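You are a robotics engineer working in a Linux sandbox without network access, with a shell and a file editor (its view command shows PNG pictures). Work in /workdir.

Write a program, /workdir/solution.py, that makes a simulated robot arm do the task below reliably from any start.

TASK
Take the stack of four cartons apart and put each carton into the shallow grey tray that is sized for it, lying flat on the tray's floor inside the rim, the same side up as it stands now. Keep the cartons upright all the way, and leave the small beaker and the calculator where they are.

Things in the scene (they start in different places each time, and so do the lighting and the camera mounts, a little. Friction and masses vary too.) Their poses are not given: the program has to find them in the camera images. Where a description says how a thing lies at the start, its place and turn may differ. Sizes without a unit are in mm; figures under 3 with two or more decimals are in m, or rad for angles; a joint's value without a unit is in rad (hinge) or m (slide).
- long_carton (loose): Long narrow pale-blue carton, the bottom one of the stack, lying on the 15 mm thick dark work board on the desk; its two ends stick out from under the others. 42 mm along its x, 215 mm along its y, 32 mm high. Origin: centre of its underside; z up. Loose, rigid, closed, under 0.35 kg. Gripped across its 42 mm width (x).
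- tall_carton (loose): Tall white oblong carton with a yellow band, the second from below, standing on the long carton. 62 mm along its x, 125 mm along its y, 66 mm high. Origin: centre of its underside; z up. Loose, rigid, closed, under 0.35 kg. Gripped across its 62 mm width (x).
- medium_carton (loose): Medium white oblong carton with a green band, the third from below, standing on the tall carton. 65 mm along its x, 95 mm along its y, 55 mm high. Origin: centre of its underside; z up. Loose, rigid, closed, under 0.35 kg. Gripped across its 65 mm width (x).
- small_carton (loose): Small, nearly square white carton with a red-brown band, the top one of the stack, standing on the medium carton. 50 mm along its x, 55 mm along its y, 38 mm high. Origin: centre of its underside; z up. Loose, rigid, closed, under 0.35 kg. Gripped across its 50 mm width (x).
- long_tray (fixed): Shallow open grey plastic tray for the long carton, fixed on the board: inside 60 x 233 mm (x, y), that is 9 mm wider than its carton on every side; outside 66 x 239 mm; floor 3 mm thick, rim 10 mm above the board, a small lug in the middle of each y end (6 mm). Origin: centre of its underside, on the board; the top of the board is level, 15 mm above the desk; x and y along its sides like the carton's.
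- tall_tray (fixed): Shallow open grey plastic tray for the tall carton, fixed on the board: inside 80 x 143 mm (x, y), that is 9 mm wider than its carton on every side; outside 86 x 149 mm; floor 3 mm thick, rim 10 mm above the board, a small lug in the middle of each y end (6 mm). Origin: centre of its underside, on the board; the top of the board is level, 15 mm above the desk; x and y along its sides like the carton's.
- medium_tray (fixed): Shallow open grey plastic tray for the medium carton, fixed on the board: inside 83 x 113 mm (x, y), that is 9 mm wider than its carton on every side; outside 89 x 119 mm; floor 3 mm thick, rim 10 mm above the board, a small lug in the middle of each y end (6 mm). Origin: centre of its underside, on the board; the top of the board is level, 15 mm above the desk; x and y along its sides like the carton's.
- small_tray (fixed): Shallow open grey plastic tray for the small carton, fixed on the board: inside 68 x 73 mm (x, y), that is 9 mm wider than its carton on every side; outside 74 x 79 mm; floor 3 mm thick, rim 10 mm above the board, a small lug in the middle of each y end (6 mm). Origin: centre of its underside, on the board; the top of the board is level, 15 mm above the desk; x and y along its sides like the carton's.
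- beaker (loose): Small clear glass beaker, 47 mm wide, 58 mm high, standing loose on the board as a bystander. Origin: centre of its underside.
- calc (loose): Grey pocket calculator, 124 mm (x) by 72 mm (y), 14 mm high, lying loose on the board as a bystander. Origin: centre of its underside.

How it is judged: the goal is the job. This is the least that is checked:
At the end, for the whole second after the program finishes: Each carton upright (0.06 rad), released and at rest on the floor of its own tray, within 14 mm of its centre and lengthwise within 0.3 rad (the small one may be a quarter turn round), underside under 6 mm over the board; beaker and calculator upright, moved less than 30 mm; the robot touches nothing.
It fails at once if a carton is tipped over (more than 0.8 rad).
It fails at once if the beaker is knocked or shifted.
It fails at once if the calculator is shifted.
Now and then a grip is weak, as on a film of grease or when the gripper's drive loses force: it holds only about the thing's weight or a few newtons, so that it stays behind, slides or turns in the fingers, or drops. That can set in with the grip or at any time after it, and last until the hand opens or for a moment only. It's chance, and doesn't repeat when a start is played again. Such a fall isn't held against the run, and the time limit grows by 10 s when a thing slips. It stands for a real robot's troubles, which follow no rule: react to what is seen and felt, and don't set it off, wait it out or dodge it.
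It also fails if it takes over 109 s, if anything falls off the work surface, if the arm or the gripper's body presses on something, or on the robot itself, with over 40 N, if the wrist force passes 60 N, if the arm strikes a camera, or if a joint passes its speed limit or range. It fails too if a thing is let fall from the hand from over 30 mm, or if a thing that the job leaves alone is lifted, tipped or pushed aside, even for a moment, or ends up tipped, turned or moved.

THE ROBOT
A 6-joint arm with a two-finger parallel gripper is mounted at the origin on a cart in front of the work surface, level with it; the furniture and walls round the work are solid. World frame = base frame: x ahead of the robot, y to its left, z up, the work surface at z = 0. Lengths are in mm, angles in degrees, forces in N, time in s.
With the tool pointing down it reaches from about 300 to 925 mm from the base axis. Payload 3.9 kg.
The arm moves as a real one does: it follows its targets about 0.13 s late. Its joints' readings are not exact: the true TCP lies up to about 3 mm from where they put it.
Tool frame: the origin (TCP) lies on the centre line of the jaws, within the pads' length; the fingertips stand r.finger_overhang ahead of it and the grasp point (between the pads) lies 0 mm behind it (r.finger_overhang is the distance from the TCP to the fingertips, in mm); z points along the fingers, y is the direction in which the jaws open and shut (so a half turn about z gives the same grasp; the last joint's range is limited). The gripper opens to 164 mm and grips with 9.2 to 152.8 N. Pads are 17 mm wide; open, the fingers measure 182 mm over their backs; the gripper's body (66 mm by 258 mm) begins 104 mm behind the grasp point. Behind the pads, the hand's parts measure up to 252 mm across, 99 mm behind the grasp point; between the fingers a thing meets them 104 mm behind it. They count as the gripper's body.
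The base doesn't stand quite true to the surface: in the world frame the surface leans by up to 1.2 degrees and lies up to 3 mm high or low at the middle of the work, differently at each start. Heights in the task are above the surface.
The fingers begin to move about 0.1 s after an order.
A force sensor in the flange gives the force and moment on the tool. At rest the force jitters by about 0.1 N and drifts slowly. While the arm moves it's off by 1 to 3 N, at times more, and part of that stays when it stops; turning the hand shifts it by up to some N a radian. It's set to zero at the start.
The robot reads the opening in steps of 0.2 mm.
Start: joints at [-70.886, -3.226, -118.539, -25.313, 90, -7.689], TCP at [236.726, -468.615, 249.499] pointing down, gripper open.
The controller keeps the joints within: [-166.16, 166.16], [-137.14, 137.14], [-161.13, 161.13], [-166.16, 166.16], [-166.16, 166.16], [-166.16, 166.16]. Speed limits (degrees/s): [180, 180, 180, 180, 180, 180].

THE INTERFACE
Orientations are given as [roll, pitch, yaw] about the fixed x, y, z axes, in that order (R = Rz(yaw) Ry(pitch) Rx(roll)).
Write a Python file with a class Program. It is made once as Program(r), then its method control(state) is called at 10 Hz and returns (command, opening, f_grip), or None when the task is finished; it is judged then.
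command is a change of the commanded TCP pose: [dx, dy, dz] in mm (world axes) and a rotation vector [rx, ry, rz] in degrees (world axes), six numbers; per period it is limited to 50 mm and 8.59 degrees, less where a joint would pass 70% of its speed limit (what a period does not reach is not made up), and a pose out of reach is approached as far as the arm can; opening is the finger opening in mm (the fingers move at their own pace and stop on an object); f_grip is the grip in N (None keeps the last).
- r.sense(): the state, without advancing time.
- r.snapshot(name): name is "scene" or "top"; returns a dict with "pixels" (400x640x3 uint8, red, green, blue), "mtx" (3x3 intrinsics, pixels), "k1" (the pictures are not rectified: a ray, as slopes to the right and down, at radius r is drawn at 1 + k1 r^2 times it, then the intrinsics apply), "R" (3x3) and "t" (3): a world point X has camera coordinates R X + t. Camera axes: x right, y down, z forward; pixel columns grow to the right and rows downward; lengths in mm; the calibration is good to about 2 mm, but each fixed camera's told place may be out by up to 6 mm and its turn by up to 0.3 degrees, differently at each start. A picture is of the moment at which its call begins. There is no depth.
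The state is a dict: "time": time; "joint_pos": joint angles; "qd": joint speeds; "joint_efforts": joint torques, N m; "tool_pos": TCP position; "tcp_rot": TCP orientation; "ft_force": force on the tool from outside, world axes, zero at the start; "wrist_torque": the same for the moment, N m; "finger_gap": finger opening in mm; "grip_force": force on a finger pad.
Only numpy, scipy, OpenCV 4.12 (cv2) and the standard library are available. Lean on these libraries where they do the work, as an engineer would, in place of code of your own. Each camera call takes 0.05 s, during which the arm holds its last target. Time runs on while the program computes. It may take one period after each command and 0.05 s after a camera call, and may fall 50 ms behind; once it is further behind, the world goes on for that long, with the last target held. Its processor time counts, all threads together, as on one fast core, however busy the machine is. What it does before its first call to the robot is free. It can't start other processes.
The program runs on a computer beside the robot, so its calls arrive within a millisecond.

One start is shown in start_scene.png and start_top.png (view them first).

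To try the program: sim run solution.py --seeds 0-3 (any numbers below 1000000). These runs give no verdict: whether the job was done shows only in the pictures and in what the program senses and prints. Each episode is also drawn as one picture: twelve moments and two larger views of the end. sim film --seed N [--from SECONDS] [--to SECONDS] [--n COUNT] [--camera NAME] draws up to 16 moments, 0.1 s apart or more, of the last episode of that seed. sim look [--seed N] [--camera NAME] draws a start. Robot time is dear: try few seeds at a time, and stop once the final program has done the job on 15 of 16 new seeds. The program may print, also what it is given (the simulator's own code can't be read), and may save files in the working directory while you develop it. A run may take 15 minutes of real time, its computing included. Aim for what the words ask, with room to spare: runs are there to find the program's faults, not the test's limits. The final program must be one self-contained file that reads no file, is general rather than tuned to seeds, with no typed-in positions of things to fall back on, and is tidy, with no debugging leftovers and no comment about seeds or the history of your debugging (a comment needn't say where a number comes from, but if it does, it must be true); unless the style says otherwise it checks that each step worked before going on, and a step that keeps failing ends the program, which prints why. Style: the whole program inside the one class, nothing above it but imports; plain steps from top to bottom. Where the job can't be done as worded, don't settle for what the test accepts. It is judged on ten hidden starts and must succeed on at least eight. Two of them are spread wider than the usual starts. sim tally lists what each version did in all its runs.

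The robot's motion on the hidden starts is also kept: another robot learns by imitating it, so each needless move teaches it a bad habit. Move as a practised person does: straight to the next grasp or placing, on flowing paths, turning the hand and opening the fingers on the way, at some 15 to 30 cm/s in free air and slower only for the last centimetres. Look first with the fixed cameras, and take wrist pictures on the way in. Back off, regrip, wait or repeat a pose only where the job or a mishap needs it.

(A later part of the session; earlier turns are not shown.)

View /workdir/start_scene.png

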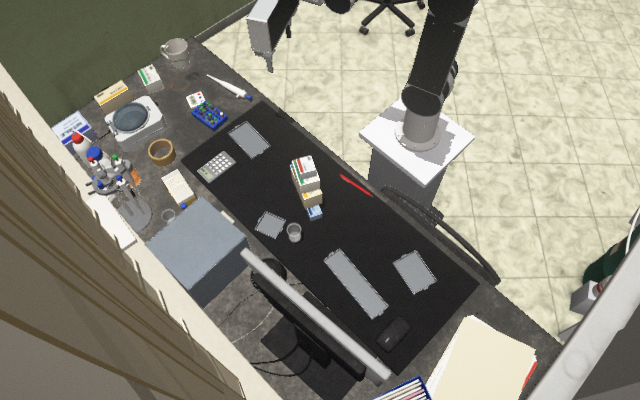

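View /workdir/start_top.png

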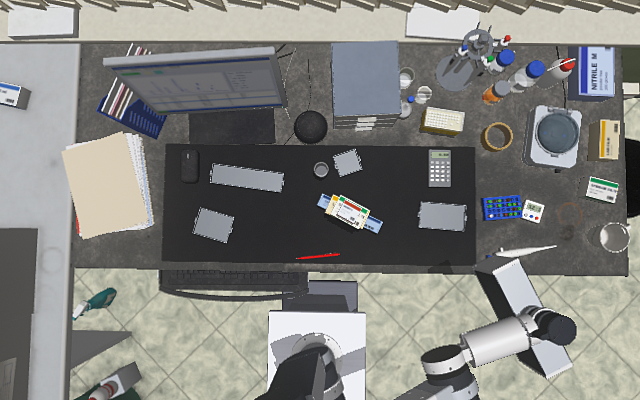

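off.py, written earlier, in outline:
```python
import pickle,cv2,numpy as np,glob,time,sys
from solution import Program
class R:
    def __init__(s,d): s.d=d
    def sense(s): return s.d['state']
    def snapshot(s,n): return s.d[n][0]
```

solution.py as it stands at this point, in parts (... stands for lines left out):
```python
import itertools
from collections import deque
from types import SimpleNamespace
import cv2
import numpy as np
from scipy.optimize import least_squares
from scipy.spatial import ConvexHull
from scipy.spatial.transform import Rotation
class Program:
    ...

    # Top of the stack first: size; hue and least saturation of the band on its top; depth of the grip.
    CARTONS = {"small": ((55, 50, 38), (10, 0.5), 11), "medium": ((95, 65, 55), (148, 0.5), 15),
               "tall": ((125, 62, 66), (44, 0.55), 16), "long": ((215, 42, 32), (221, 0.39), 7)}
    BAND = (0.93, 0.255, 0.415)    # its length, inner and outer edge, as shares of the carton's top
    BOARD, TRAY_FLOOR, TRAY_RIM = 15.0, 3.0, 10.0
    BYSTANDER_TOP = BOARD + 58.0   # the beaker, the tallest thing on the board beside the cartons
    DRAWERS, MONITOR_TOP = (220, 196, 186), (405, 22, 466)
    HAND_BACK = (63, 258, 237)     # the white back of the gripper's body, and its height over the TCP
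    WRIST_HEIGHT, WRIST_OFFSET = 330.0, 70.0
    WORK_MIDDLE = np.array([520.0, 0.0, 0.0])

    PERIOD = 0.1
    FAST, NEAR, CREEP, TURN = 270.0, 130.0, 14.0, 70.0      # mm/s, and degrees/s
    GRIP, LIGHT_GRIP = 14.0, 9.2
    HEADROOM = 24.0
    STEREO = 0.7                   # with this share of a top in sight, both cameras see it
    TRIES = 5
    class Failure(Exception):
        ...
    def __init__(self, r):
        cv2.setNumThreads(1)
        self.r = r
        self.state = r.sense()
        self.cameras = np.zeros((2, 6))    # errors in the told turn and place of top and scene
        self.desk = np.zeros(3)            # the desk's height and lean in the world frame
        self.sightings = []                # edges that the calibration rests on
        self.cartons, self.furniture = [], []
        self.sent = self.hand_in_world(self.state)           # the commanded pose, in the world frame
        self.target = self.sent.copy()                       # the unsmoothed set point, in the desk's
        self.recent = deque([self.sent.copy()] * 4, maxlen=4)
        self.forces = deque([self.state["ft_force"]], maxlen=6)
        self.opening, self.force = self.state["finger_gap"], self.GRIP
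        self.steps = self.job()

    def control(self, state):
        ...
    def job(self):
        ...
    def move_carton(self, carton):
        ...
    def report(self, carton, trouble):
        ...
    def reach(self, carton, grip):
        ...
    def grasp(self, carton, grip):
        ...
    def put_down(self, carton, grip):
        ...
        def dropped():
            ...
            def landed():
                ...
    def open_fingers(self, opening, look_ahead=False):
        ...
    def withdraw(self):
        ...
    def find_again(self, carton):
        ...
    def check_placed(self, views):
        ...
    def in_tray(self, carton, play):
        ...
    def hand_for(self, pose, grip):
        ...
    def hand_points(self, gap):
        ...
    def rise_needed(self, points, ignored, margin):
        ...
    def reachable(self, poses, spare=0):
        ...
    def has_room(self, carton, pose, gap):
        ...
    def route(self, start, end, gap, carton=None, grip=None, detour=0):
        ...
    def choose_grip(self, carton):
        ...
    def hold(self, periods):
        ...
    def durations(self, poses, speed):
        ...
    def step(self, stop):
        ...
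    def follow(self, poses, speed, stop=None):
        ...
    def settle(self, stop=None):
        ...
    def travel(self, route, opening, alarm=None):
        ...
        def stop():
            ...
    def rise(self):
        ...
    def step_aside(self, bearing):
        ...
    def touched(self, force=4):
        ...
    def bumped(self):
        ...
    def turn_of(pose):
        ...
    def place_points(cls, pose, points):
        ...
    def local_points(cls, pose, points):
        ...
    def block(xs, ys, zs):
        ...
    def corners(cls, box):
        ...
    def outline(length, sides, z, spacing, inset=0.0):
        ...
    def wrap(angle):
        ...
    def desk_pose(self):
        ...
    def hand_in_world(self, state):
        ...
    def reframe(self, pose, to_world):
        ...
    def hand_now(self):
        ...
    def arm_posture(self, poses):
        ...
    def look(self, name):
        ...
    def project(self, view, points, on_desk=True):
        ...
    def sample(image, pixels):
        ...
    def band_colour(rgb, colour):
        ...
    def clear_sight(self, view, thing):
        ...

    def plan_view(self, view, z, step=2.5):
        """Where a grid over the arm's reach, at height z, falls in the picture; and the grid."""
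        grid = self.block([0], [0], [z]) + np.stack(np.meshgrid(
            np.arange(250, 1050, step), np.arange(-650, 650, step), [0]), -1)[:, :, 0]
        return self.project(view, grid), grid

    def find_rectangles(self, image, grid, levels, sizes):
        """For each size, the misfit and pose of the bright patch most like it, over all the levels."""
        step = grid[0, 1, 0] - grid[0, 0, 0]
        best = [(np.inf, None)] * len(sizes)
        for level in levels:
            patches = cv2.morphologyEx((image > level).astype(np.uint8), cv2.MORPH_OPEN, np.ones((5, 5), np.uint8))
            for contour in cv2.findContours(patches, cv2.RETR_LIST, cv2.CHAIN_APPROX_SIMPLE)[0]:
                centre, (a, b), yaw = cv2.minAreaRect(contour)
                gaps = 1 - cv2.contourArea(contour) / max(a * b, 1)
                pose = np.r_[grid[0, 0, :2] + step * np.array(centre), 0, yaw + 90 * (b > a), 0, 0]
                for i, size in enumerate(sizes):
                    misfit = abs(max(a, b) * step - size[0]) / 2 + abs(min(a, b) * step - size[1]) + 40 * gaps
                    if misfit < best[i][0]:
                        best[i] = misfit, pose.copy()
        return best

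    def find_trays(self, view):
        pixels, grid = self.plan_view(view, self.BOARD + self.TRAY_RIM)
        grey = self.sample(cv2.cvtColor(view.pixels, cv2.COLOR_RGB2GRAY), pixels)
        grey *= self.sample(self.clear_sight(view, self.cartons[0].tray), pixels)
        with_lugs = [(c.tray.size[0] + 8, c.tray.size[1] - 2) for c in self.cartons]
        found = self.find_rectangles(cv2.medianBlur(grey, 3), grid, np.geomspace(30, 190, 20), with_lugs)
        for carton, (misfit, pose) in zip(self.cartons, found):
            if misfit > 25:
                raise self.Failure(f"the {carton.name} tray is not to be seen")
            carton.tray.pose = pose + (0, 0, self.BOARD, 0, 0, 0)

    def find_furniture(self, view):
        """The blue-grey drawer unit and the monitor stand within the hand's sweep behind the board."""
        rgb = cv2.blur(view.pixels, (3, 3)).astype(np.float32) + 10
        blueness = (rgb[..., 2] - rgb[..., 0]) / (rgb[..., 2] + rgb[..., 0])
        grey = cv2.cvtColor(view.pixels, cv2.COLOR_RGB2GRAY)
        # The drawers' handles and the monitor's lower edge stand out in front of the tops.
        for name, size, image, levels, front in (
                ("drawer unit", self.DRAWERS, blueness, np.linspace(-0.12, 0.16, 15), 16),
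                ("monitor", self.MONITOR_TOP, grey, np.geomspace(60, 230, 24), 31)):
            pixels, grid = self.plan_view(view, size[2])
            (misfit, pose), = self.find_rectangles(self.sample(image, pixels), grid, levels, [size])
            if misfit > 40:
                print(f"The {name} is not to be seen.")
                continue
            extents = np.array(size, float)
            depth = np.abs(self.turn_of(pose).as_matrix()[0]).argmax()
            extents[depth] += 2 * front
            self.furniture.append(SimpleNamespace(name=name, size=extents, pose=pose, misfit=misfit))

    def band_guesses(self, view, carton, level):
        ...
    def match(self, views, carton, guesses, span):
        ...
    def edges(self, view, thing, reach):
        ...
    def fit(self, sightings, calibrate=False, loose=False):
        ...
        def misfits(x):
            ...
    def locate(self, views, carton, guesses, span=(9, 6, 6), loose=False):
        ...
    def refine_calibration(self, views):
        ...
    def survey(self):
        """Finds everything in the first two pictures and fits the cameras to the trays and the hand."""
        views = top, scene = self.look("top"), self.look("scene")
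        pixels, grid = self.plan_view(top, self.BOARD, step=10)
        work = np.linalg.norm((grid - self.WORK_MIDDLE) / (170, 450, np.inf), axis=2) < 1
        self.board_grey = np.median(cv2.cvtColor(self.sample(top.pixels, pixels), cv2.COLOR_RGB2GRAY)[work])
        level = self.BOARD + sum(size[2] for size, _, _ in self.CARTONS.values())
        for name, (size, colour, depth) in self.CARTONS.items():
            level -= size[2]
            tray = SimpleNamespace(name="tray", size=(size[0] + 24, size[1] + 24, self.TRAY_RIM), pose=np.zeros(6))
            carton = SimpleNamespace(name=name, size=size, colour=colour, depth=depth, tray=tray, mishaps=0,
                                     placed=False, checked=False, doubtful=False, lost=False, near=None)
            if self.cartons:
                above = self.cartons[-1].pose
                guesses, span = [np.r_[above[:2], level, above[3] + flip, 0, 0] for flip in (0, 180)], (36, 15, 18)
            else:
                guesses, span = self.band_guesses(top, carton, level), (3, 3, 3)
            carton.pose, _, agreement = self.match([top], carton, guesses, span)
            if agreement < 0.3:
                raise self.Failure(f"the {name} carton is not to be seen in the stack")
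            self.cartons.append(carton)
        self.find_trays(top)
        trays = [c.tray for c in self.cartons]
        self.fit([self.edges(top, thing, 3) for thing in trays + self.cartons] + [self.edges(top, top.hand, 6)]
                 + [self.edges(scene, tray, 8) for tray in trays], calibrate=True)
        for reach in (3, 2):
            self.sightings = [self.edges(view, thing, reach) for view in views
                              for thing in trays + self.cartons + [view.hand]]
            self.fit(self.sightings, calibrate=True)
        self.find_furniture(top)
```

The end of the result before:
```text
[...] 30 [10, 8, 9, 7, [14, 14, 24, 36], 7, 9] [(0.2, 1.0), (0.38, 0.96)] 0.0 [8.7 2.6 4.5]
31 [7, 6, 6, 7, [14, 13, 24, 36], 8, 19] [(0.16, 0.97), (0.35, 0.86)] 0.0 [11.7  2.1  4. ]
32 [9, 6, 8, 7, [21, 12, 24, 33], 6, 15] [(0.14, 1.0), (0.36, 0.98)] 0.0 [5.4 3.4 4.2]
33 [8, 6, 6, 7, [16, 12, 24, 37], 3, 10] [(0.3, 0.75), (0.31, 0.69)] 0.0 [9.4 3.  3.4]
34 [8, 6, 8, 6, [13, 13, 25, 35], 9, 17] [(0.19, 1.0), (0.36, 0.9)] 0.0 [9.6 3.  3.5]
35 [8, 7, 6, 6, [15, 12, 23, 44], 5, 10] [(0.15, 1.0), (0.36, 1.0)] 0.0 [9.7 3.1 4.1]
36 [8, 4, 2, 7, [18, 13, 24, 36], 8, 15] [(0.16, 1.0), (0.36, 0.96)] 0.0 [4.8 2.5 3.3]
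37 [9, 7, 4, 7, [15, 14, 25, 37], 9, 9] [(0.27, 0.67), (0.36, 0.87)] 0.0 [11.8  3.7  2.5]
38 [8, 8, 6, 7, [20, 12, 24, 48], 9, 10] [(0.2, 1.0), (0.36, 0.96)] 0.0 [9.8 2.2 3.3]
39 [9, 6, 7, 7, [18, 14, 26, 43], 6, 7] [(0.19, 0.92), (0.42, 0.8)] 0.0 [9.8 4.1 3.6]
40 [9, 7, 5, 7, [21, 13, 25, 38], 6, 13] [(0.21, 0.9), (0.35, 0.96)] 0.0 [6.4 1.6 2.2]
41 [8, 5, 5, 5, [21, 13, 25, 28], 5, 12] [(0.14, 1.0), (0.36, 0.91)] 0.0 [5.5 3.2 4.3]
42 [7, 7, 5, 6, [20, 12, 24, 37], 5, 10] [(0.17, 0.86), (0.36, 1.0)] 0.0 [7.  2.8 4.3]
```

```bash
cd /workdir; python3 - <<'E'
s=open('solution.py').read()
def rep(a,b,n=1):
    global s
    assert s.count(a)==n,(s.count(a),a)
    s=s.replace(a,b)
def between(a,b,new):
    global s
    i=s.index(a);j=s.index(b,i);s=s[:i]+new+s[j:]
between("    def find_rectangles","    def find_furniture",'''    def find_rectangles(self, image, grid, levels, sizes):
        """Gives each size the bright patch most like it, at any of the levels: its misfit and its pose."""
        step = grid[0, 1, 0] - grid[0, 0, 0]
        offers = []
        for level in levels:
            patches = cv2.morphologyEx((image > level).astype(np.uint8), cv2.MORPH_OPEN, np.ones((5, 5), np.uint8))
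            for contour in cv2.findContours(patches, cv2.RETR_LIST, cv2.CHAIN_APPROX_SIMPLE)[0]:
                centre, (a, b), yaw = cv2.minAreaRect(contour)
                gaps = 1 - cv2.contourArea(contour) / max(a * b, 1)
                pose = np.r_[grid[0, 0, :2] + step * np.array(centre), 0, yaw + 90 * (b > a), 0, 0]
                offers += [(abs(max(a, b) * step - size[0]) / 2 + abs(min(a, b) * step - size[1]) + 40 * gaps, i, pose)
                           for i, size in enumerate(sizes)]
        found = {}
        for misfit, i, pose in sorted(offers, key=lambda offer: offer[0]):
            if i not in found and all(np.linalg.norm(pose[:2] - other[:2]) > 60 for _, other in found.values()):
                found[i] = misfit, pose
        return [found.get(i, (np.inf, None)) for i in range(len(sizes))]

    def find_trays(self, view):
        """The trays are pale rectangles on the dark board. So is the calculator, which is sought to rule it out."""
        pixels, grid = self.plan_view(view, self.BOARD + self.TRAY_RIM)
        grey = self.sample(cv2.cvtColor(view.pixels, cv2.COLOR_RGB2GRAY), pixels)
        grey *= self.sample(self.clear_sight(view, self.cartons[0].tray), pixels)
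        sizes = [(c.tray.size[0] + 4, c.tray.size[1] - 2) for c in self.cartons] + [self.CALCULATOR]
        found = self.find_rectangles(cv2.medianBlur(grey, 3), grid, np.geomspace(30, 190, 20), sizes)
        for carton, (misfit, pose) in zip(self.cartons, found):
            if misfit > 25:
                raise self.Failure(f"the {carton.name} tray is not to be seen")
            carton.tray.pose = pose + (0, 0, self.BOARD, 0, 0, 0)

''')
rep("    DRAWERS, MONITOR_TOP =","    CALCULATOR = (124, 72)\n    DRAWERS, MONITOR_TOP =")
open('solution.py','w').write(s)
E
cat > t.py <<'E'
from off import *
import old
np.set_printoptions(precision=1)
D=[pickle.load(open(f,'rb')) for f in sorted(glob.glob('data/*'))]
for f in sorted(glob.glob('logs/*')):
    L,P,*_=pickle.load(open(f,'rb'));D.append({'state':L[0][0],**{n:[{k:v[k] for k in('pixels','mtx','k1','R','t')}] for n,st,v in P[:2]}})
for k,d in enumerate(D):
    p=Program(R(d));q=old.Program(R(d));M=[];fr=p.find_rectangles
    def f2(im,g,l,sz):
        r=fr(im,g,l,sz)
        if len(sz)==5:
            M.extend(round(x[0]) for x in r);im=im.copy()
            for (mf,ps),z in zip(r,sz):
                cv2.fillConvexPoly(im,cv2.boxPoints((tuple((ps[:2]-g[0,0,:2])/2.5),(z[0]/2.5+6,z[1]/2.5+6),ps[3])).astype(np.int32),0)
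            M.append([(round(x[0]),*x[1][:2].astype(int).tolist()) for z in sz[:2] for x in fr(im,g,l,[z])])
        return r
    p.find_rectangles=f2;p.survey();q.survey()
    print(k,M,max(abs(a.tray.pose-b.tray.pose)[:2].max() for a,b in zip(p.cartons,q.cartons)).round(1))
E
python3 t.py
```

```text
0 [7, 7, 7, 6, 3, [(20, 918, -436), (17, 614, -170)]] 0.1
1 [10, 5, 5, 6, 3, [(16, 923, 199), (18, 449, 433)]] 0.0
2 [7, 7, 6, 7, 3, [(16, 922, 192), (19, 513, 263)]] 0.1
3 [9, 7, 7, 5, 4, [(17, 906, 203), (17, 407, 272)]] 0.2
4 [9, 7, 4, 5, 4, [(17, 910, -615), (20, 593, -201)]] 0.1
5 [9, 8, 6, 7, 3, [(17, 916, 193), (23, 547, -452)]] 0.5
6 [8, 7, 5, 6, 4, [(15, 900, -613), (19, 496, 194)]] 0.2
7 [8, 8, 6, 7, 3, [(14, 766, 32), (20, 571, -242)]] 0.1
8 [5, 10, 8, 9, 4, [(19, 801, -317), (12, 645, 300)]] 0.1
9 [9, 7, 6, 6, 3, [(18, 917, 206), (19, 635, 253)]] 0.1
10 [9, 7, 8, 9, 4, [(17, 918, 190), (21, 399, -589)]] 0.1
11 [6, 7, 4, 6, 3, [(14, 760, 30), (13, 445, -321)]] 0.1
12 [9, 7, 5, 6, 2, [(9, 502, 28), (14, 542, -437)]] 0.1
13 [11, 10, 7, 7, 4, [(18, 991, -603), (19, 382, -583)]] 0.0
14 [5, 8, 5, 6, 3, [(17, 755, 36), (12, 542, -200)]] 0.4
15 [6, 6, 8, 6, 4, [(17, 772, 25), (19, 632, 140)]] 0.1
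16 [9, 8, 8, 6, 3, [(17, 916, -612), (17, 481, 343)]] 0.1
17 [8, 5, 6, 5, 3, [(13, 757, 32), (13, 625, 263)]] 0.1
18 [6, 7, 7, 5, 3, [(15, 912, 193), (12, 640, -182)]] 0.2
19 [8, 6, 6, 7, 3, [(13, 932, 198), (19, 443, -268)]] 0.3
20 [8, 11, 8, 7, 3, [(16, 765, 43), (19, 441, 308)]] 0.1
21 [8, 6, 8, 8, 3, [(17, 765, 25), (17, 389, -359)]] 0.1
22 [9, 7, 6, 7, 4, [(24, 902, -617), (13, 642, -303)]] 0.2
23 [8, 7, 6, 6, 4, [(16, 762, 37), (18, 383, -278)]] 0.7
24 [8, 6, 5, 7, 3, [(14, 762, 30), (17, 593, -321)]] 0.2
25 [10, 8, 6, 4, 1, [(14, 916, -615), (13, 603, -462)]] 0.1
26 [9, 7, 5, 6, 3, [(20, 771, 40), (18, 597, -309)]] 0.1
27 [6, 6, 5, 6, 4, [(14, 762, 28), (12, 582, -255)]] 0.2
28 [9, 9, 7, 8, 5, [(13, 920, 206), (14, 783, -402)]] 0.1
29 [9, 7, 7, 7, 5, [(15, 767, 26), (13, 786, -413)]] 0.1
30 [12, 8, 9, 8, 4, [(15, 755, 33), (20, 786, -408)]] 0.0
31 [7, 7, 6, 6, 4, [(12, 445, 65), (17, 638, -124)]] 0.0
32 [11, 7, 7, 8, 4, [(22, 907, -616), (18, 634, 122)]] 0.0
33 [10, 7, 6, 7, 4, [(14, 770, 31), (20, 620, -398)]] 0.1
34 [9, 8, 8, 6, 3, [(13, 912, -615), (18, 554, 309)]] 0.3
35 [8, 5, 5, 5, 3, [(15, 915, 185), (12, 562, 292)]] 0.2
36 [10, 4, 4, 5, 3, [(16, 770, 28), (18, 607, -292)]] 0.0
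37 [9, 6, 4, 5, 3, [(15, 920, 195), (20, 590, -440)]] 0.1
38 [9, 8, 5, 7, 3, [(24, 912, -616), (19, 558, -256)]] 0.1
39 [8, 6, 6, 7, 3, [(17, 761, 27), (13, 611, -405)]] 0.1
40 [9, 6, 7, 8, 3, [(20, 755, 467), (20, 902, 212)]] 0.1
41 [8, 6, 5, 7, 3, [(26, 905, -617), (18, 611, 99)]] 0.1
42 [7, 7, 5, 8, 3, [(18, 906, -613), (19, 636, -267)]] 0.0
```

```bash
cd /workdir; python3 - <<'E'
s=open('solution.py').read()
def rep(a,b,n=1):
    global s
    assert s.count(a)==n,(s.count(a),a)
    s=s.replace(a,b)
rep("levels, sizes):","levels, sizes, max_x=np.inf):")
rep("gaps = 1 - cv2.contourArea(contour) / max(a * b, 1)","gaps = 1 + cv2.contourArea(contour, oriented=True) / max(a * b, 1)     # over 1 for a hole")
rep("for i, size in enumerate(sizes)]","for i, size in enumerate(sizes) if pose[0] < max_x]")
rep("c.tray.size[0] + 4","c.tray.size[0] + 6")
rep("        found = self.find_rectangles(cv2.medianBlur(grey, 3), grid, np.geomspace(30, 190, 20), sizes)","        back = min((self.corners(f)[:, 0].min() for f in self.furniture), default=np.inf)\n        found = self.find_rectangles(cv2.medianBlur(grey, 3), grid, np.geomspace(30, 190, 20), sizes, back)")
rep("        self.find_trays(top)\n","        self.find_furniture(top)\n        self.find_trays(top)\n")
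rep('''        rgb = cv2.blur(view.pixels''','''        self.furniture = []
        rgb = cv2.blur(view.pixels''')
open('solution.py','w').write(s)
E
sed -i 's/def f2(im,g,l,sz):/def f2(im,g,l,sz,*a):/; s/r=fr(im,g,l,sz)/r=fr(im,g,l,sz,*a)/; s/fr(im,g,l,\[z\])/fr(im,g,l,[z],*a)/' t.py; python3 t.py
```

```text
0 [7, 7, 8, 5, 3, [(38, 615, 450), (53, 615, 450)]] 0.0
1 [11, 6, 5, 6, 3, [(32, 586, 470), (43, 586, 470)]] 0.0
2 [7, 6, 6, 6, 3, [(35, 573, 420), (48, 270, 586)]] 0.1
3 [8, 6, 6, 6, 4, [(35, 575, 422), (49, 575, 422)]] 0.1
4 [8, 6, 3, 4, 4, [(37, 631, 410), (52, 631, 410)]] 0.0
5 [10, 7, 5, 7, 3, [(33, 608, 456), (45, 608, 456)]] 0.0
6 [8, 7, 5, 7, 4, [(33, 590, 430), (48, 590, 430)]] 0.2
7 [7, 7, 6, 6, 3, [(35, 604, 439), (46, 604, 439)]] 0.0
8 [5, 11, 8, 10, 4, [(34, 578, 409), (27, 400, -587)]] 0.1
9 [8, 8, 6, 5, 3, [(38, 628, 449), (40, 600, 123)]] 0.1
10 [8, 7, 9, 8, 4, [(32, 627, 430), (20, 399, -589)]] 0.1
11 [5, 6, 4, 5, 3, [(35, 614, 445), (48, 614, 445)]] 0.1
12 [8, 6, 5, 7, 2, [(9, 501, 28), (19, 501, 28)]] 0.1
13 [10, 9, 6, 7, 4, [(34, 580, 442), (18, 382, -583)]] 0.0
14 [6, 9, 6, 6, 3, [(32, 722, -336), (52, 403, -588)]] 0.4
15 [6, 7, 7, 5, 4, [(19, 592, -43), (37, 587, 44)]] 0.0
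16 [8, 7, 7, 6, 3, [(30, 316, 577), (48, 402, -579)]] 0.1
17 [8, 6, 5, 6, 3, [(35, 596, 453), (51, 596, 453)]] 0.0
18 [7, 7, 8, 6, 3, [(35, 626, 465), (48, 626, 465)]] 0.2
19 [8, 6, 6, 7, 3, [(33, 616, 414), (21, 292, 585)]] 0.0
20 [7, 10, 7, 8, 3, [(34, 589, 466), (47, 604, 466)]] 0.1
21 [7, 6, 9, 7, 3, [(34, 566, 411), (46, 566, 411)]] 0.0
22 [8, 6, 6, 6, 4, [(25, 324, 569), (43, 324, 569)]] 0.2
23 [7, 6, 7, 7, 4, [(38, 457, 473), (45, 416, -606)]] 0.7
24 [8, 5, 4, 7, 3, [(33, 723, -342), (33, 400, -598)]] 0.0
25 [9, 7, 5, 5, 1, [(31, 733, -338), (49, 271, 583)]] 0.1
26 [8, 8, 6, 5, 3, [(24, 733, -338), (35, 403, -598)]] 0.1
27 [7, 5, 6, 7, 4, [(27, 731, -342), (47, 405, -596)]] 0.2
28 [8, 8, 8, 7, 5, [(35, 316, 576), (38, 285, 586)]] 0.0
29 [8, 8, 7, 6, 5, [(36, 555, 453), (32, 297, 581)]] 0.0
30 [11, 8, 8, 7, 4, [(35, 602, 464), (51, 602, 464)]] 0.0
31 [6, 6, 5, 6, 4, [(32, 628, 401), (42, 398, -581)]] 0.0
32 [10, 7, 8, 7, 4, [(24, 309, 564), (22, 386, -587)]] 0.0
33 [9, 6, 7, 6, 4, [(32, 601, 456), (46, 601, 456)]] 0.1
34 [8, 7, 9, 5, 3, [(30, 401, -606), (59, 589, 458)]] 0.3
35 [7, 6, 6, 5, 3, [(33, 593, 422), (26, 625, 199)]] 0.1
36 [9, 3, 3, 6, 3, [(37, 624, 446), (32, 740, 357)]] 0.0
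37 [8, 7, 3, 6, 3, [(33, 566, 444), (49, 566, 444)]] 0.1
38 [8, 8, 6, 7, 3, [(30, 433, -616), (43, 272, 583)]] 0.1
39 [8, 6, 7, 7, 3, [(33, 726, -347), (31, 395, -585)]] 0.0
40 [8, 7, 6, 7, 3, [(34, 611, 395), (32, 392, -585)]] 0.0
41 [7, 5, 5, 6, 3, [(33, 726, -347), (42, 393, -585)]] 0.1
42 [7, 6, 6, 7, 3, [(31, 725, -340), (47, 579, 446)]] 0.0
```

```bash
cd /workdir; sed -i 's/np.geomspace(30, 190, 20), sizes, back)/levels, sizes, back)/; s/^        back = min((self.corners/        levels = self.board_grey * np.geomspace(1.2, 4.5, 16)\n&/' solution.py; python3 t.py | cut -c1-80 | paste - - ; cat solution.py
```

```text
0 [8, 6, 7, 5, 3, [(34, 318, 563), (32, 291, 578)]] 0.1	1 [11, 6, 5, 6, 3, [(37, 323, 578), (30, 287, 585)]] 0.0
2 [8, 6, 6, 6, 3, [(30, 730, -340), (48, 270, 586)]] 0.1	3 [8, 6, 6, 6, 4, [(37, 316, 577), (58, 266, 587)]] 0.1
4 [8, 6, 3, 4, 4, [(37, 732, -351), (25, 293, 582)]] 0.0	5 [9, 7, 5, 6, 3, [(27, 327, 571), (29, 288, 585)]] 0.0
6 [7, 6, 5, 7, 4, [(35, 317, 573), (49, 722, -362)]] 0.1	7 [8, 7, 7, 6, 3, [(30, 320, 573), (52, 604, 440)]] 0.1
8 [5, 11, 8, 10, 3, [(40, 577, 400), (26, 401, -587)]] 0.3	9 [8, 7, 6, 5, 3, [(43, 626, 449), (50, 270, 587)]] 0.0
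10 [8, 6, 9, 8, 3, [(36, 629, 429), (20, 399, -589)]] 0.0	11 [6, 5, 3, 5, 3, [(33, 723, -343), (53, 615, 445)]] 0.2
12 [8, 5, 5, 6, 3, [(31, 723, -331), (19, 293, 588)]] 0.2	13 [10, 9, 7, 7, 4, [(35, 581, 442), (26, 388, -583)]] 0.3
14 [6, 8, 6, 6, 3, [(32, 722, -336), (51, 403, -590)]] 0.3	15 [6, 7, 7, 6, 3, [(40, 725, -343), (53, 407, -583)]] 0.1
16 [8, 7, 6, 7, 3, [(40, 286, 586), (37, 286, 586)]] 0.1	17 [8, 6, 5, 6, 3, [(36, 723, -338), (61, 265, 581)]] 0.1
18 [7, 7, 7, 6, 3, [(32, 626, 465), (48, 405, -581)]] 0.2	19 [8, 6, 6, 7, 3, [(29, 323, 575), (33, 285, 585)]] 0.0
20 [7, 10, 8, 8, 4, [(37, 589, 467), (39, 685, -603)]] 0.1	21 [8, 6, 8, 7, 3, [(35, 722, -340), (51, 268, 583)]] 0.0
22 [8, 6, 6, 6, 4, [(37, 547, 452), (41, 391, -585)]] 0.2	23 [7, 6, 6, 7, 4, [(37, 457, 472), (34, 406, -597)]] 0.6
24 [9, 5, 4, 7, 3, [(39, 599, 425), (35, 398, -600)]] 0.2	25 [9, 7, 5, 5, 1, [(38, 627, 406), (50, 270, 583)]] 0.1
26 [8, 7, 5, 6, 4, [(40, 600, 458), (52, 268, 582)]] 0.1	27 [7, 5, 6, 7, 4, [(25, 730, -343), (46, 405, -596)]] 0.1
28 [8, 9, 7, 7, 5, [(44, 596, 439), (56, 266, 586)]] 0.1	29 [9, 8, 7, 7, 5, [(33, 733, -345), (42, 412, -598)]] 0.1
30 [11, 9, 8, 6, 4, [(40, 600, 463), (54, 412, -578)]] 0.0	31 [6, 6, 5, 6, 4, [(37, 628, 401), (42, 398, -581)]] 0.0
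32 [10, 7, 8, 7, 4, [(42, 633, 427), (23, 385, -586)]] 0.0	33 [9, 7, 7, 6, 3, [(29, 736, -342), (50, 271, 580)]] 0.0
34 [8, 7, 9, 5, 3, [(41, 589, 457), (48, 403, -582)]] 0.0	35 [7, 6, 5, 5, 3, [(35, 593, 422), (26, 396, -589)]] 0.1
36 [9, 3, 4, 7, 3, [(38, 726, -342), (32, 740, 357)]] 0.0	37 [8, 7, 2, 6, 3, [(36, 320, 576), (54, 267, 586)]] 0.1
38 [8, 8, 6, 7, 3, [(41, 430, -625), (28, 405, -601)]] 0.1	39 [8, 6, 7, 7, 3, [(33, 726, -347), (30, 394, -585)]] 0.0
40 [8, 8, 6, 7, 3, [(38, 611, 395), (33, 395, -585)]] 0.0	41 [6, 5, 5, 6, 3, [(25, 325, 561), (28, 292, 580)]] 0.1
42 [7, 6, 7, 6, 3, [(26, 727, -340), (53, 267, 585)]] 0.1	
import itertools
from collections import deque
from types import SimpleNamespace

import cv2
import numpy as np
from scipy.optimize import least_squares
from scipy.spatial import ConvexHull
from scipy.spatial.transform import Rotation


class Program:
    """Takes the stack of cartons apart and sets each carton down in its tray.

    Every thing is a box with a size (length, width, height) and a pose (x, y, z, yaw, pitch,
    roll) of its underside's centre, in mm and degrees, in the frame of the slightly leaning desk.
    The hand's pose is that of the TCP, with x along the pads, y along the jaws' travel and z up
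    the fingers. The steps are generators that yield one command per period.
    """

    # Top of the stack first: size; hue and least saturation of the band on its top; depth of the grip.
    CARTONS = {"small": ((55, 50, 38), (10, 0.5), 11), "medium": ((95, 65, 55), (148, 0.5), 15),
               "tall": ((125, 62, 66), (44, 0.55), 16), "long": ((215, 42, 32), (221, 0.39), 7)}
    BAND = (0.93, 0.255, 0.415)    # its length, inner and outer edge, as shares of the carton's top
    BOARD, TRAY_FLOOR, TRAY_RIM = 15.0, 3.0, 10.0
    BYSTANDER_TOP = BOARD + 58.0   # the beaker, the tallest thing on the board beside the cartons
    CALCULATOR = (124, 72)
    DRAWERS, MONITOR_TOP = (220, 196, 186), (405, 22, 466)
    HAND_BACK = (63, 258, 237)     # the white back of the gripper's body, and its height over the TCP
    WRIST_HEIGHT, WRIST_OFFSET = 330.0, 70.0
    WORK_MIDDLE = np.array([520.0, 0.0, 0.0])

    PERIOD = 0.1
    FAST, NEAR, CREEP, TURN = 270.0, 130.0, 14.0, 70.0      # mm/s, and degrees/s
    GRIP, LIGHT_GRIP = 14.0, 9.2
    HEADROOM = 24.0
    STEREO = 0.7                   # with this share of a top in sight, both cameras see it
    TRIES = 5

    class Failure(Exception):
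        """A step failed for good."""

    def __init__(self, r):
        cv2.setNumThreads(1)
        self.r = r
        self.state = r.sense()
        self.cameras = np.zeros((2, 6))    # errors in the told turn and place of top and scene
        self.desk = np.zeros(3)            # the desk's height and lean in the world frame
        self.sightings = []                # edges that the calibration rests on
        self.cartons, self.furniture = [], []
        self.sent = self.hand_in_world(self.state)           # the commanded pose, in the world frame
        self.target = self.sent.copy()                       # the unsmoothed set point, in the desk's
        self.recent = deque([self.sent.copy()] * 4, maxlen=4)
        self.forces = deque([self.state["ft_force"]], maxlen=6)
        self.opening, self.force = self.state["finger_gap"], self.GRIP
        self.steps = self.job()

    def control(self, state):
        self.state = state
        self.forces.append(state["ft_force"])
        try:
            return next(self.steps, None)
        except self.Failure as failure:
            print("Stopped:", failure)
            return None

    # ------------------------------------------------------------------ the job

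    def job(self):
        self.survey()
        self.target = self.reframe(self.sent, to_world=False)
        while not all(c.checked for c in self.cartons):
            lost = [c for c in self.cartons if c.lost]
            waiting = [c for c in self.cartons if not c.placed]
            if lost:
                yield from self.find_again(lost[0])
            elif waiting:
                yield from self.move_carton(waiting[0])
            else:
                yield from self.withdraw()
        print("All four cartons are in their trays.")

    def move_carton(self, carton):
        grip = self.choose_grip(carton)
        trouble = (yield from self.reach(carton, grip)) or (yield from self.grasp(carton, grip))
        trouble = trouble or (yield from self.put_down(carton, grip))
        if trouble:
            self.report(carton, trouble)
            carton.lost, carton.near = True, self.hand_now()[:2]
        yield from self.open_fingers(grip.span + 14, look_ahead=not trouble)

    def report(self, carton, trouble):
        print(f"{self.state['time']:.1f} s, {carton.name} carton: {trouble}.")
        carton.mishaps += 1
        if carton.mishaps >= self.TRIES:
            raise self.Failure(f"{self.TRIES} tries with the {carton.name} carton have gone wrong")

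    def reach(self, carton, grip):
        """Brings the open fingers down round the carton. Returns what went wrong, if anything."""
        if (yield from self.travel(grip.approach, grip.opening)):
            return "the hand met something on the way"
        if (yield from self.follow([grip.pick], self.NEAR, self.touched)) or (yield from self.settle(self.touched)):
            return "the fingers came down on something"
        return None

    def grasp(self, carton, grip):
        """Closes the fingers, using the moment for a look round. Returns what went wrong, if anything."""
        while True:
            self.opening, self.force = 0.0, self.GRIP + 0.6 * abs(grip.shift)
            yield from self.hold(2)
            views = self.look("top"), self.look("scene")
            self.refine_calibration(views)
            self.check_placed(views)
            for _ in range(6):
                yield from self.hold(1)
                if self.state["grip_force"] > 0.3 and abs(self.state["finger_gap"] - grip.span) < 1:
                    break
            print("DBG grip", carton.name, round(self.state["time"],1), round(self.state["grip_force"],1), self.local_points(carton.pose, self.hand_now()[:3]).round(1))
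            if abs(self.state["finger_gap"] - grip.span) > 3:
                return f"the jaws closed to {self.state['finger_gap']:.0f} mm, not {grip.span} mm"
            if self.state["grip_force"] < self.force / 2:
                yield from self.hold(1)
            if self.state["grip_force"] > self.force / 2:
                break
            self.report(carton, "the grip has no force")
            yield from self.open_fingers(grip.span + 10)
        pads = Rotation.from_euler("z", grip.turn, degrees=True).apply((1, 0, 0))
        hand = self.local_points(carton.pose, self.hand_now()[:3])
        grip.shift, grip.height = hand @ pads, hand[2]
        return None

    def put_down(self, carton, grip):
        """Carries the carton to its tray and lowers it by feel. Returns what went wrong, if anything."""
        def dropped():
            return self.state["finger_gap"] < grip.span - 3.5

        for detour in (0, 25, 50):
            route = self.route(self.target, self.hand_for(grip.rest, grip), grip.span, carton, grip, detour)
            if not (yield from self.travel(route, 0.0, dropped)) or dropped():
                break
        else:
            raise self.Failure(f"the way to the {carton.name} tray is blocked")

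        # The last millimetres are felt finely, since a weak grip passes on little force.
        for height, speed, force in ((18, self.NEAR, 4), (4, self.NEAR / 2.7, 4), (-4, self.CREEP, 2)):
            def landed():
                return dropped() or self.touched(force)

            if dropped() or (yield from self.follow([route.end + (0, 0, height, 0, 0, 0)], speed, landed)):
                break
        else:
            yield from self.settle(landed)
        early = self.hand_now()[2] > route.end[2] + 4.5
        print("DBG down", carton.name, round(self.state["time"],1), round(self.hand_now()[2] - route.end[2], 1), round(self.state["grip_force"],1), round(self.forces[-1][2] - np.median(self.forces, axis=0)[2],1))
        if early and not dropped():
            # It may have turned in the fingers: in a light grip, pressing gently lays it flat.
            self.force, free = self.LIGHT_GRIP, np.median(self.forces, axis=0)[2]
            yield from self.hold(1)
            yield from self.follow([route.end - (0, 0, 2, 0, 0, 0)], 1.5 * self.CREEP,
                                   lambda: dropped() or self.forces[-1][2] > free + 10)
        # After a mishap the carton's height in the hand is too roughly known to tell rim from floor.
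        carton.doubtful = early and not carton.mishaps
        if dropped():
            return "it slipped out of the fingers"
        carton.pose, carton.placed = grip.rest * (1, 1, 1, 1, 0, 0), True
        self.target[2] = max(self.target[2], route.end[2])     # keeps the opening fingertips off the rim
        return None

    def open_fingers(self, opening, look_ahead=False):
        """Lets go, and if asked looks meanwhile at the next carton, which is now uncovered."""
        self.opening, self.force = max(opening, self.state["finger_gap"]), self.GRIP
        yield from self.hold(1)
        following = next((c for c in self.cartons if not c.placed), None)
        if look_ahead and following and not following.lost:
            found, seen = self.locate((self.look("top"), self.look("scene")), following, [following.pose])
            following.lost, following.near = not found and seen > 0.6, following.pose[:2]
        for _ in range(15):
            yield from self.hold(1)
            if self.state["finger_gap"] > opening - 8:
                self.forces.extend([self.state["ft_force"]] * self.forces.maxlen)
                return
        raise self.Failure("the fingers do not open")

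    def withdraw(self):
        """Lifts the hand clear and checks the cartons that have not been seen in their trays yet."""
        yield from self.rise()
        self.check_placed((self.look("top"), self.look("scene")))
        for carton in self.cartons:
            if carton.placed and not carton.checked:
                carton.placed, carton.lost, carton.near = False, True, carton.pose[:2]

    def find_again(self, carton):
        """Looks for a carton after a mishap, moving the arm out of the cameras' way if need be."""
        before = carton.pose.copy()
        at_tray = np.linalg.norm(before[:2] - carton.tray.pose[:2]) < 20
        levels = {self.BOARD + 3} | {round(c.pose[2] + c.size[2]) for c in self.cartons if c is not carton}
        yield from self.rise()
        for aside in (0.0, -0.45, 0.7):
            if aside:
                yield from self.step_aside(np.arctan2(carton.near[1], carton.near[0]) + aside)
            views = self.look("top"), self.look("scene")
            guesses = [guess for view in views for level in levels for guess in self.band_guesses(view, carton, level)
                       if np.linalg.norm(guess[:2] - carton.near) < 170]
            found, seen = self.locate(views, carton, [before] + guesses, span=(6, 6, 3), loose=True)
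            stayed = np.linalg.norm(carton.pose[:3] - before[:3]) < 6 and not at_tray
            if found and seen > (0.3 if stayed or aside > 0 else self.STEREO):
                carton.lost = False
                carton.placed = carton.checked = self.in_tray(carton, play=5.5)
                for other in self.cartons:
                    if other is not carton and np.linalg.norm(other.pose[:2] - carton.pose[:2]) < 130:
                        other.checked = False
                return
        raise self.Failure(f"the {carton.name} carton is nowhere to be seen upright")

    def check_placed(self, views):
        for carton in self.cartons:
            if carton.placed and not carton.checked:
                found, seen = self.locate(views, carton, [carton.pose], span=(9, 9, 3), loose=carton.doubtful)
                if found and (seen > self.STEREO or not carton.doubtful):
                    carton.placed = carton.checked = self.in_tray(carton, play=5.5 if carton.doubtful else 7.5)
                    if not carton.placed:
                        self.report(carton, "it is not lying flat inside the rim")

    def in_tray(self, carton, play):
        """Whether the underside is down on the tray's floor, with no corner more than `play` from its place."""
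        underside = self.local_points(carton.tray.pose, self.corners(carton)[::2])
        inside = np.abs(underside[:, :2]) < np.array(carton.size[:2]) / 2 + play
        print("DBG tray", carton.name, underside.mean(0).round(1), underside[:, 2].max().round(1))
        return bool(inside.all() and underside[:, 2].mean() < self.TRAY_FLOOR + 2)

    # ------------------------------------------------------------------ planning

    def hand_for(self, pose, grip):
        """The hand's pose when it has this grip on a carton at this pose."""
        pads = self.turn_of(pose) * Rotation.from_euler("z", grip.turn, degrees=True)
        place = pose[:3] + pads.apply((grip.shift, 0, grip.height))
< truncated lines 259-558 >
...r in self.cartons:
                if other is not thing and not other.lost and other.pose[2] + other.size[2] > top + 5:
                    points = self.corners(other)
                    points[:, 2] = np.maximum(points[:, 2], top)
                    shapes.append(self.project(view, points))
        mask = np.ones(view.pixels.shape[:2], np.uint8)
        for shape in shapes:
            cv2.fillConvexPoly(mask, cv2.convexHull(np.round(shape).astype(np.int32)), 0)
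        return mask

    def plan_view(self, view, z, step=2.5):
        """Where a grid over the arm's reach, at height z, falls in the picture; and the grid."""
        grid = self.block([0], [0], [z]) + np.stack(np.meshgrid(
            np.arange(250, 1050, step), np.arange(-650, 650, step), [0]), -1)[:, :, 0]
        return self.project(view, grid), grid

    def find_rectangles(self, image, grid, levels, sizes, max_x=np.inf):
        """Gives each size the bright patch most like it, at any of the levels: its misfit and its pose."""
        step = grid[0, 1, 0] - grid[0, 0, 0]
        offers = []
        for level in levels:
            patches = cv2.morphologyEx((image > level).astype(np.uint8), cv2.MORPH_OPEN, np.ones((5, 5), np.uint8))
            for contour in cv2.findContours(patches, cv2.RETR_LIST, cv2.CHAIN_APPROX_SIMPLE)[0]:
                centre, (a, b), yaw = cv2.minAreaRect(contour)
                gaps = 1 + cv2.contourArea(contour, oriented=True) / max(a * b, 1)     # over 1 for a hole
                pose = np.r_[grid[0, 0, :2] + step * np.array(centre), 0, yaw + 90 * (b > a), 0, 0]
                offers += [(abs(max(a, b) * step - size[0]) / 2 + abs(min(a, b) * step - size[1]) + 40 * gaps, i, pose)
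                           for i, size in enumerate(sizes) if pose[0] < max_x]
        found = {}
        for misfit, i, pose in sorted(offers, key=lambda offer: offer[0]):
            if i not in found and all(np.linalg.norm(pose[:2] - other[:2]) > 60 for _, other in found.values()):
                found[i] = misfit, pose
        return [found.get(i, (np.inf, None)) for i in range(len(sizes))]

    def find_trays(self, view):
        """The trays are pale rectangles on the dark board. So is the calculator, which is sought to rule it out."""
        pixels, grid = self.plan_view(view, self.BOARD + self.TRAY_RIM)
        grey = self.sample(cv2.cvtColor(view.pixels, cv2.COLOR_RGB2GRAY), pixels)
        grey *= self.sample(self.clear_sight(view, self.cartons[0].tray), pixels)
        sizes = [(c.tray.size[0] + 6, c.tray.size[1] - 2) for c in self.cartons] + [self.CALCULATOR]
        levels = self.board_grey * np.geomspace(1.2, 4.5, 16)
        back = min((self.corners(f)[:, 0].min() for f in self.furniture), default=np.inf)
        found = self.find_rectangles(cv2.medianBlur(grey, 3), grid, levels, sizes, back)
        for carton, (misfit, pose) in zip(self.cartons, found):
            if misfit > 25:
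                raise self.Failure(f"the {carton.name} tray is not to be seen")
            carton.tray.pose = pose + (0, 0, self.BOARD, 0, 0, 0)

    def find_furniture(self, view):
        """The blue-grey drawer unit and the monitor stand within the hand's sweep behind the board."""
        self.furniture = []
        rgb = cv2.blur(view.pixels, (3, 3)).astype(np.float32) + 10
        blueness = (rgb[..., 2] - rgb[..., 0]) / (rgb[..., 2] + rgb[..., 0])
        grey = cv2.cvtColor(view.pixels, cv2.COLOR_RGB2GRAY)
        # The drawers' handles and the monitor's lower edge stand out in front of the tops.
        for name, size, image, levels, front in (
                ("drawer unit", self.DRAWERS, blueness, np.linspace(-0.12, 0.16, 15), 16),
                ("monitor", self.MONITOR_TOP, grey, np.geomspace(60, 230, 24), 31)):
            pixels, grid = self.plan_view(view, size[2])
            (misfit, pose), = self.find_rectangles(self.sample(image, pixels), grid, levels, [size])
            if misfit > 40:
                print(f"The {name} is not to be seen.")
                continue
            extents = np.array(size, float)
            depth = np.abs(self.turn_of(pose).as_matrix()[0]).argmax()
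            extents[depth] += 2 * front
            self.furniture.append(SimpleNamespace(name=name, size=extents, pose=pose, misfit=misfit))

    def band_guesses(self, view, carton, level):
        """Poses at this level that would explain the larger patches of the carton's band colour."""
        pixels, grid = self.plan_view(view, level + carton.size[2], step=3)
        patches = (self.band_colour(self.sample(view.pixels, pixels), carton.colour) > 0.5).astype(np.uint8)
        band = carton.size[0] * self.BAND[0], carton.size[1] * (self.BAND[2] - self.BAND[1])
        guesses = []
        for contour in cv2.findContours(patches, cv2.RETR_LIST, cv2.CHAIN_APPROX_SIMPLE)[0]:
            centre, (a, b), yaw = cv2.minAreaRect(contour)
            if 0.5 * band[0] < 3 * max(a, b) < 1.3 * band[0] and 3 * min(a, b) < band[1] + 10:
                for flip in (0, 180):
                    pose = np.r_[grid[0, 0, :2] + 3 * np.array(centre), level, yaw + 90 * (b > a) + flip, 0, 0]
                    pose[:3] -= self.turn_of(pose).apply((0, carton.size[1] * np.mean(self.BAND[1:]), 0))
                    guesses.append(pose)
        return guesses

    def match(self, views, carton, guesses, span):
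        """The pose near the guesses at which the carton's top agrees best with the pictures.

        Returns it with the share of the top that is in sight and the agreement there, -1 to 1.
        """
        length, width, height = carton.size
        xs = np.linspace(-1, 1, 14) * (length * self.BAND[0] / 2 - 1.5)
        points = self.block(xs, width * np.array([0.315, 0.355, 0.16, -0.05, -0.42]), [height])
        on_band = points[:, 1] > width * self.BAND[1]
        weights = np.where(on_band, 2.0, 1.0)
        steps = self.block(*(np.arange(-s, s + 1, 3) for s in span))
        best = (-np.inf, None, 0.0, -1.0)
        for guess in guesses:
            poses = np.tile(guess, (len(steps), 1))
            poses[:, :3] = self.place_points(guess, steps * (1, 1, 0))
            poses[:, 3] += steps[:, 2]
            placed = self.place_points(poses, points)
            score = seen = 0
            for view in views:
                pixels = self.project(view, placed)
                rgb = self.sample(view.pixels, pixels)
                band = self.band_colour(rgb, carton.colour)
                pale = np.clip(rgb.max(2) / self.board_grey - 1.3, 0, 1)
                mask = self.clear_sight(view, SimpleNamespace(**{**vars(carton), "pose": guess}))
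                clear = self.sample(mask, pixels) * weights / weights.sum() / len(views)
                score = score + (clear * (2 * np.where(on_band, band, pale * (1 - band)) - 1)).sum(1)
                seen = seen + clear.sum(1)
            i = np.argmax(score - 2e-4 * np.abs(steps).sum(1))
            if score[i] > best[0]:
                best = score[i], poses[i], seen[i], score[i] / max(seen[i], 1e-3)
        return best[1:]

    def edges(self, view, thing, reach):
        """Finds the thing's top edges within `reach` pixels of where its pose puts them."""
        length, width, height = self.HAND_BACK if thing is view.hand else thing.size
        points, outward = self.outline(length, (-width / 2, width / 2), height, 11, inset=6)
        if thing.name == "tray":
            off_lugs = (outward[:, 0] == 0) | (np.abs(points[:, 1]) > 16)
            points, outward = points[off_lugs], outward[off_lugs]
        features = [(points, outward, None)]
        if thing.name in self.CARTONS:
            sides = width * np.array(self.BAND[1:])
            features.append((*self.outline(length * self.BAND[0], sides, height, 11, inset=4), thing.colour))
        clear = self.clear_sight(view, thing)
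        offsets = np.arange(-reach - 1, reach + 1.01, 0.25)
        found = []
        for points, outward, colour in features:
            at, ahead = (self.project(view, self.place_points(thing.pose, p), thing is not view.hand)
                         for p in (points, points + np.cross((0, 0, 1), outward)))
            along = (ahead - at) / np.linalg.norm(ahead - at, axis=1, keepdims=True)
            normal = along[:, ::-1] * (-1, 1)
            scan = at[:, None] + offsets[:, None] * normal[:, None]
            rgb = np.mean([self.sample(view.pixels, scan + s * along[:, None]) for s in (-0.8, 0, 0.8)], 0)
            if colour:
                profile = self.band_colour(rgb, colour)
            else:
                profile = rgb.min(2) if thing is view.hand else rgb.max(2)
                profile = profile / (profile.max(1, keepdims=True) + 10)
            drop = profile[:, :-8] - profile[:, 8:]
            peak = np.argmax(drop * np.exp(-0.4 * (offsets[4:-4] / reach) ** 2), 1)
            near = np.abs(np.arange(drop.shape[1]) - peak[:, None]) <= 4
            weight = np.maximum(drop, 0) ** 3 * near + 1e-9
            shift = weight @ offsets[4:-4] / weight.sum(1)
            target = at + shift[:, None] * normal
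            good = (drop[np.arange(len(peak)), peak] > (0.5 if colour else 0.2)) & (np.abs(shift) < reach - 0.4)
            for side in (-1.5, 1.5):
                good &= self.sample(clear, (target + side * normal)[None])[0] > 0
            found.append(np.c_[points, target, normal][good])
        return SimpleNamespace(view=view, thing=thing, rows=np.vstack(found))

    def fit(self, sightings, calibrate=False, loose=False):
        """Moves the sighted things, and if asked the cameras and the desk, to fit the edges found."""
        things = list({id(s.thing): s.thing for s in sightings}.values())
        rows = np.vstack([s.rows for s in sightings])
        owner = np.concatenate([[[t is s.thing for t in things].index(True)] * len(s.rows) for s in sightings])
        camera = np.concatenate([[s.view.index] * len(s.rows) for s in sightings])
        owner, views = owner.astype(int), {s.view.index: s.view for s in sightings}
        hands = np.array([t.name == "hand" for t in things])
        values = np.r_[self.cameras.ravel(), self.desk, np.ravel([t.pose for t in things])]
        expected = np.r_[np.zeros(15), values[15:]]
        spread = np.r_[np.array(([0.13] * 3 + [2.5] * 3) * 2 + [2.0, 0.6, 0.6]) * calibrate,
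                       np.ravel([(1, 1, 1, 0.2, 0, 0) if hand else (8, 8, 6 * loose, 6, 6 * loose, 6 * loose)
                                 for hand in hands])]
        free = spread > 0

        def misfits(x):
            values[free] = expected[free] + x * spread[free]
            self.cameras, self.desk = values[:12].reshape(2, 6), values[12:15]
            poses = values[15:].reshape(-1, 6)
            points = np.einsum("nij,nj->ni", self.turn_of(poses).as_matrix()[owner], rows[:, :3]) + poses[owner, :3]
            points = np.where(hands[owner, None], points, self.place_points(self.desk_pose(), points))
            pixels = np.zeros((len(rows), 2))
            for index, view in views.items():
                pixels[camera == index] = self.project(view, points[camera == index], on_desk=False)
            off = ((pixels - rows[:, 3:5]) * rows[:, 5:]).sum(1) / 0.6
            return np.r_[off / (1 + off ** 2) ** 0.3, x]

        start = (values - expected)[free] / spread[free]
        misfits(least_squares(misfits, start, max_nfev=4, ftol=1e-2, x_scale="jac").x)
        for thing, pose in zip(things, values[15:].reshape(-1, 6)):
            if thing.name != "hand":
                thing.pose = pose.copy()

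    def locate(self, views, carton, guesses, span=(9, 6, 6), loose=False):
        """Updates the carton's pose if it is found near a guess. Returns that, and its share in sight.

        A loose carton may also be higher than guessed, and tilted.
        """
        before = carton.pose
        carton.pose, seen, agreement = self.match(views, carton, guesses, span)
        if seen > 0.1 and agreement > 0.2:
            for reach in (3, 2.5, 2) if loose else (2.5, 2):
                self.fit([self.edges(view, carton, reach) for view in views], loose=loose)
            agreement = self.match(views, carton, [carton.pose], (0, 0, 0))[2]
        found = seen > 0.1 and agreement > (0.6 if loose else 0.45)
        print("DBG locate", carton.name, round(seen, 2), round(agreement, 2), (carton.pose - before).round(1).tolist())
        if not found:
            carton.pose = before
        return found, seen

    def refine_calibration(self, views):
        """Adds a sight of the hand in the middle of the work to the first fit, once."""
        if self.sightings:
            hand = self.reframe(self.target, to_world=True)
            self.fit(self.sightings + [self.edges(view, view.hand, 3) for view in views], calibrate=True)
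            self.target, self.sightings = self.reframe(hand, to_world=False), []

    def survey(self):
        """Finds everything in the first two pictures and fits the cameras to the trays and the hand."""
        views = top, scene = self.look("top"), self.look("scene")
        pixels, grid = self.plan_view(top, self.BOARD, step=10)
        work = np.linalg.norm((grid - self.WORK_MIDDLE) / (170, 450, np.inf), axis=2) < 1
        self.board_grey = np.median(cv2.cvtColor(self.sample(top.pixels, pixels), cv2.COLOR_RGB2GRAY)[work])
        level = self.BOARD + sum(size[2] for size, _, _ in self.CARTONS.values())
        for name, (size, colour, depth) in self.CARTONS.items():
            level -= size[2]
            tray = SimpleNamespace(name="tray", size=(size[0] + 24, size[1] + 24, self.TRAY_RIM), pose=np.zeros(6))
            carton = SimpleNamespace(name=name, size=size, colour=colour, depth=depth, tray=tray, mishaps=0,
                                     placed=False, checked=False, doubtful=False, lost=False, near=None)
            if self.cartons:
                above = self.cartons[-1].pose
                guesses, span = [np.r_[above[:2], level, above[3] + flip, 0, 0] for flip in (0, 180)], (36, 15, 18)
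            else:
                guesses, span = self.band_guesses(top, carton, level), (3, 3, 3)
            carton.pose, _, agreement = self.match([top], carton, guesses, span)
            if agreement < 0.3:
                raise self.Failure(f"the {name} carton is not to be seen in the stack")
            self.cartons.append(carton)
        self.find_furniture(top)
        self.find_trays(top)
        trays = [c.tray for c in self.cartons]
        self.fit([self.edges(top, thing, 3) for thing in trays + self.cartons] + [self.edges(top, top.hand, 6)]
                 + [self.edges(scene, tray, 8) for tray in trays], calibrate=True)
        for reach in (3, 2):
            self.sightings = [self.edges(view, thing, reach) for view in views
                              for thing in trays + self.cartons + [view.hand]]
            self.fit(self.sightings, calibrate=True)
        self.find_furniture(top)
```

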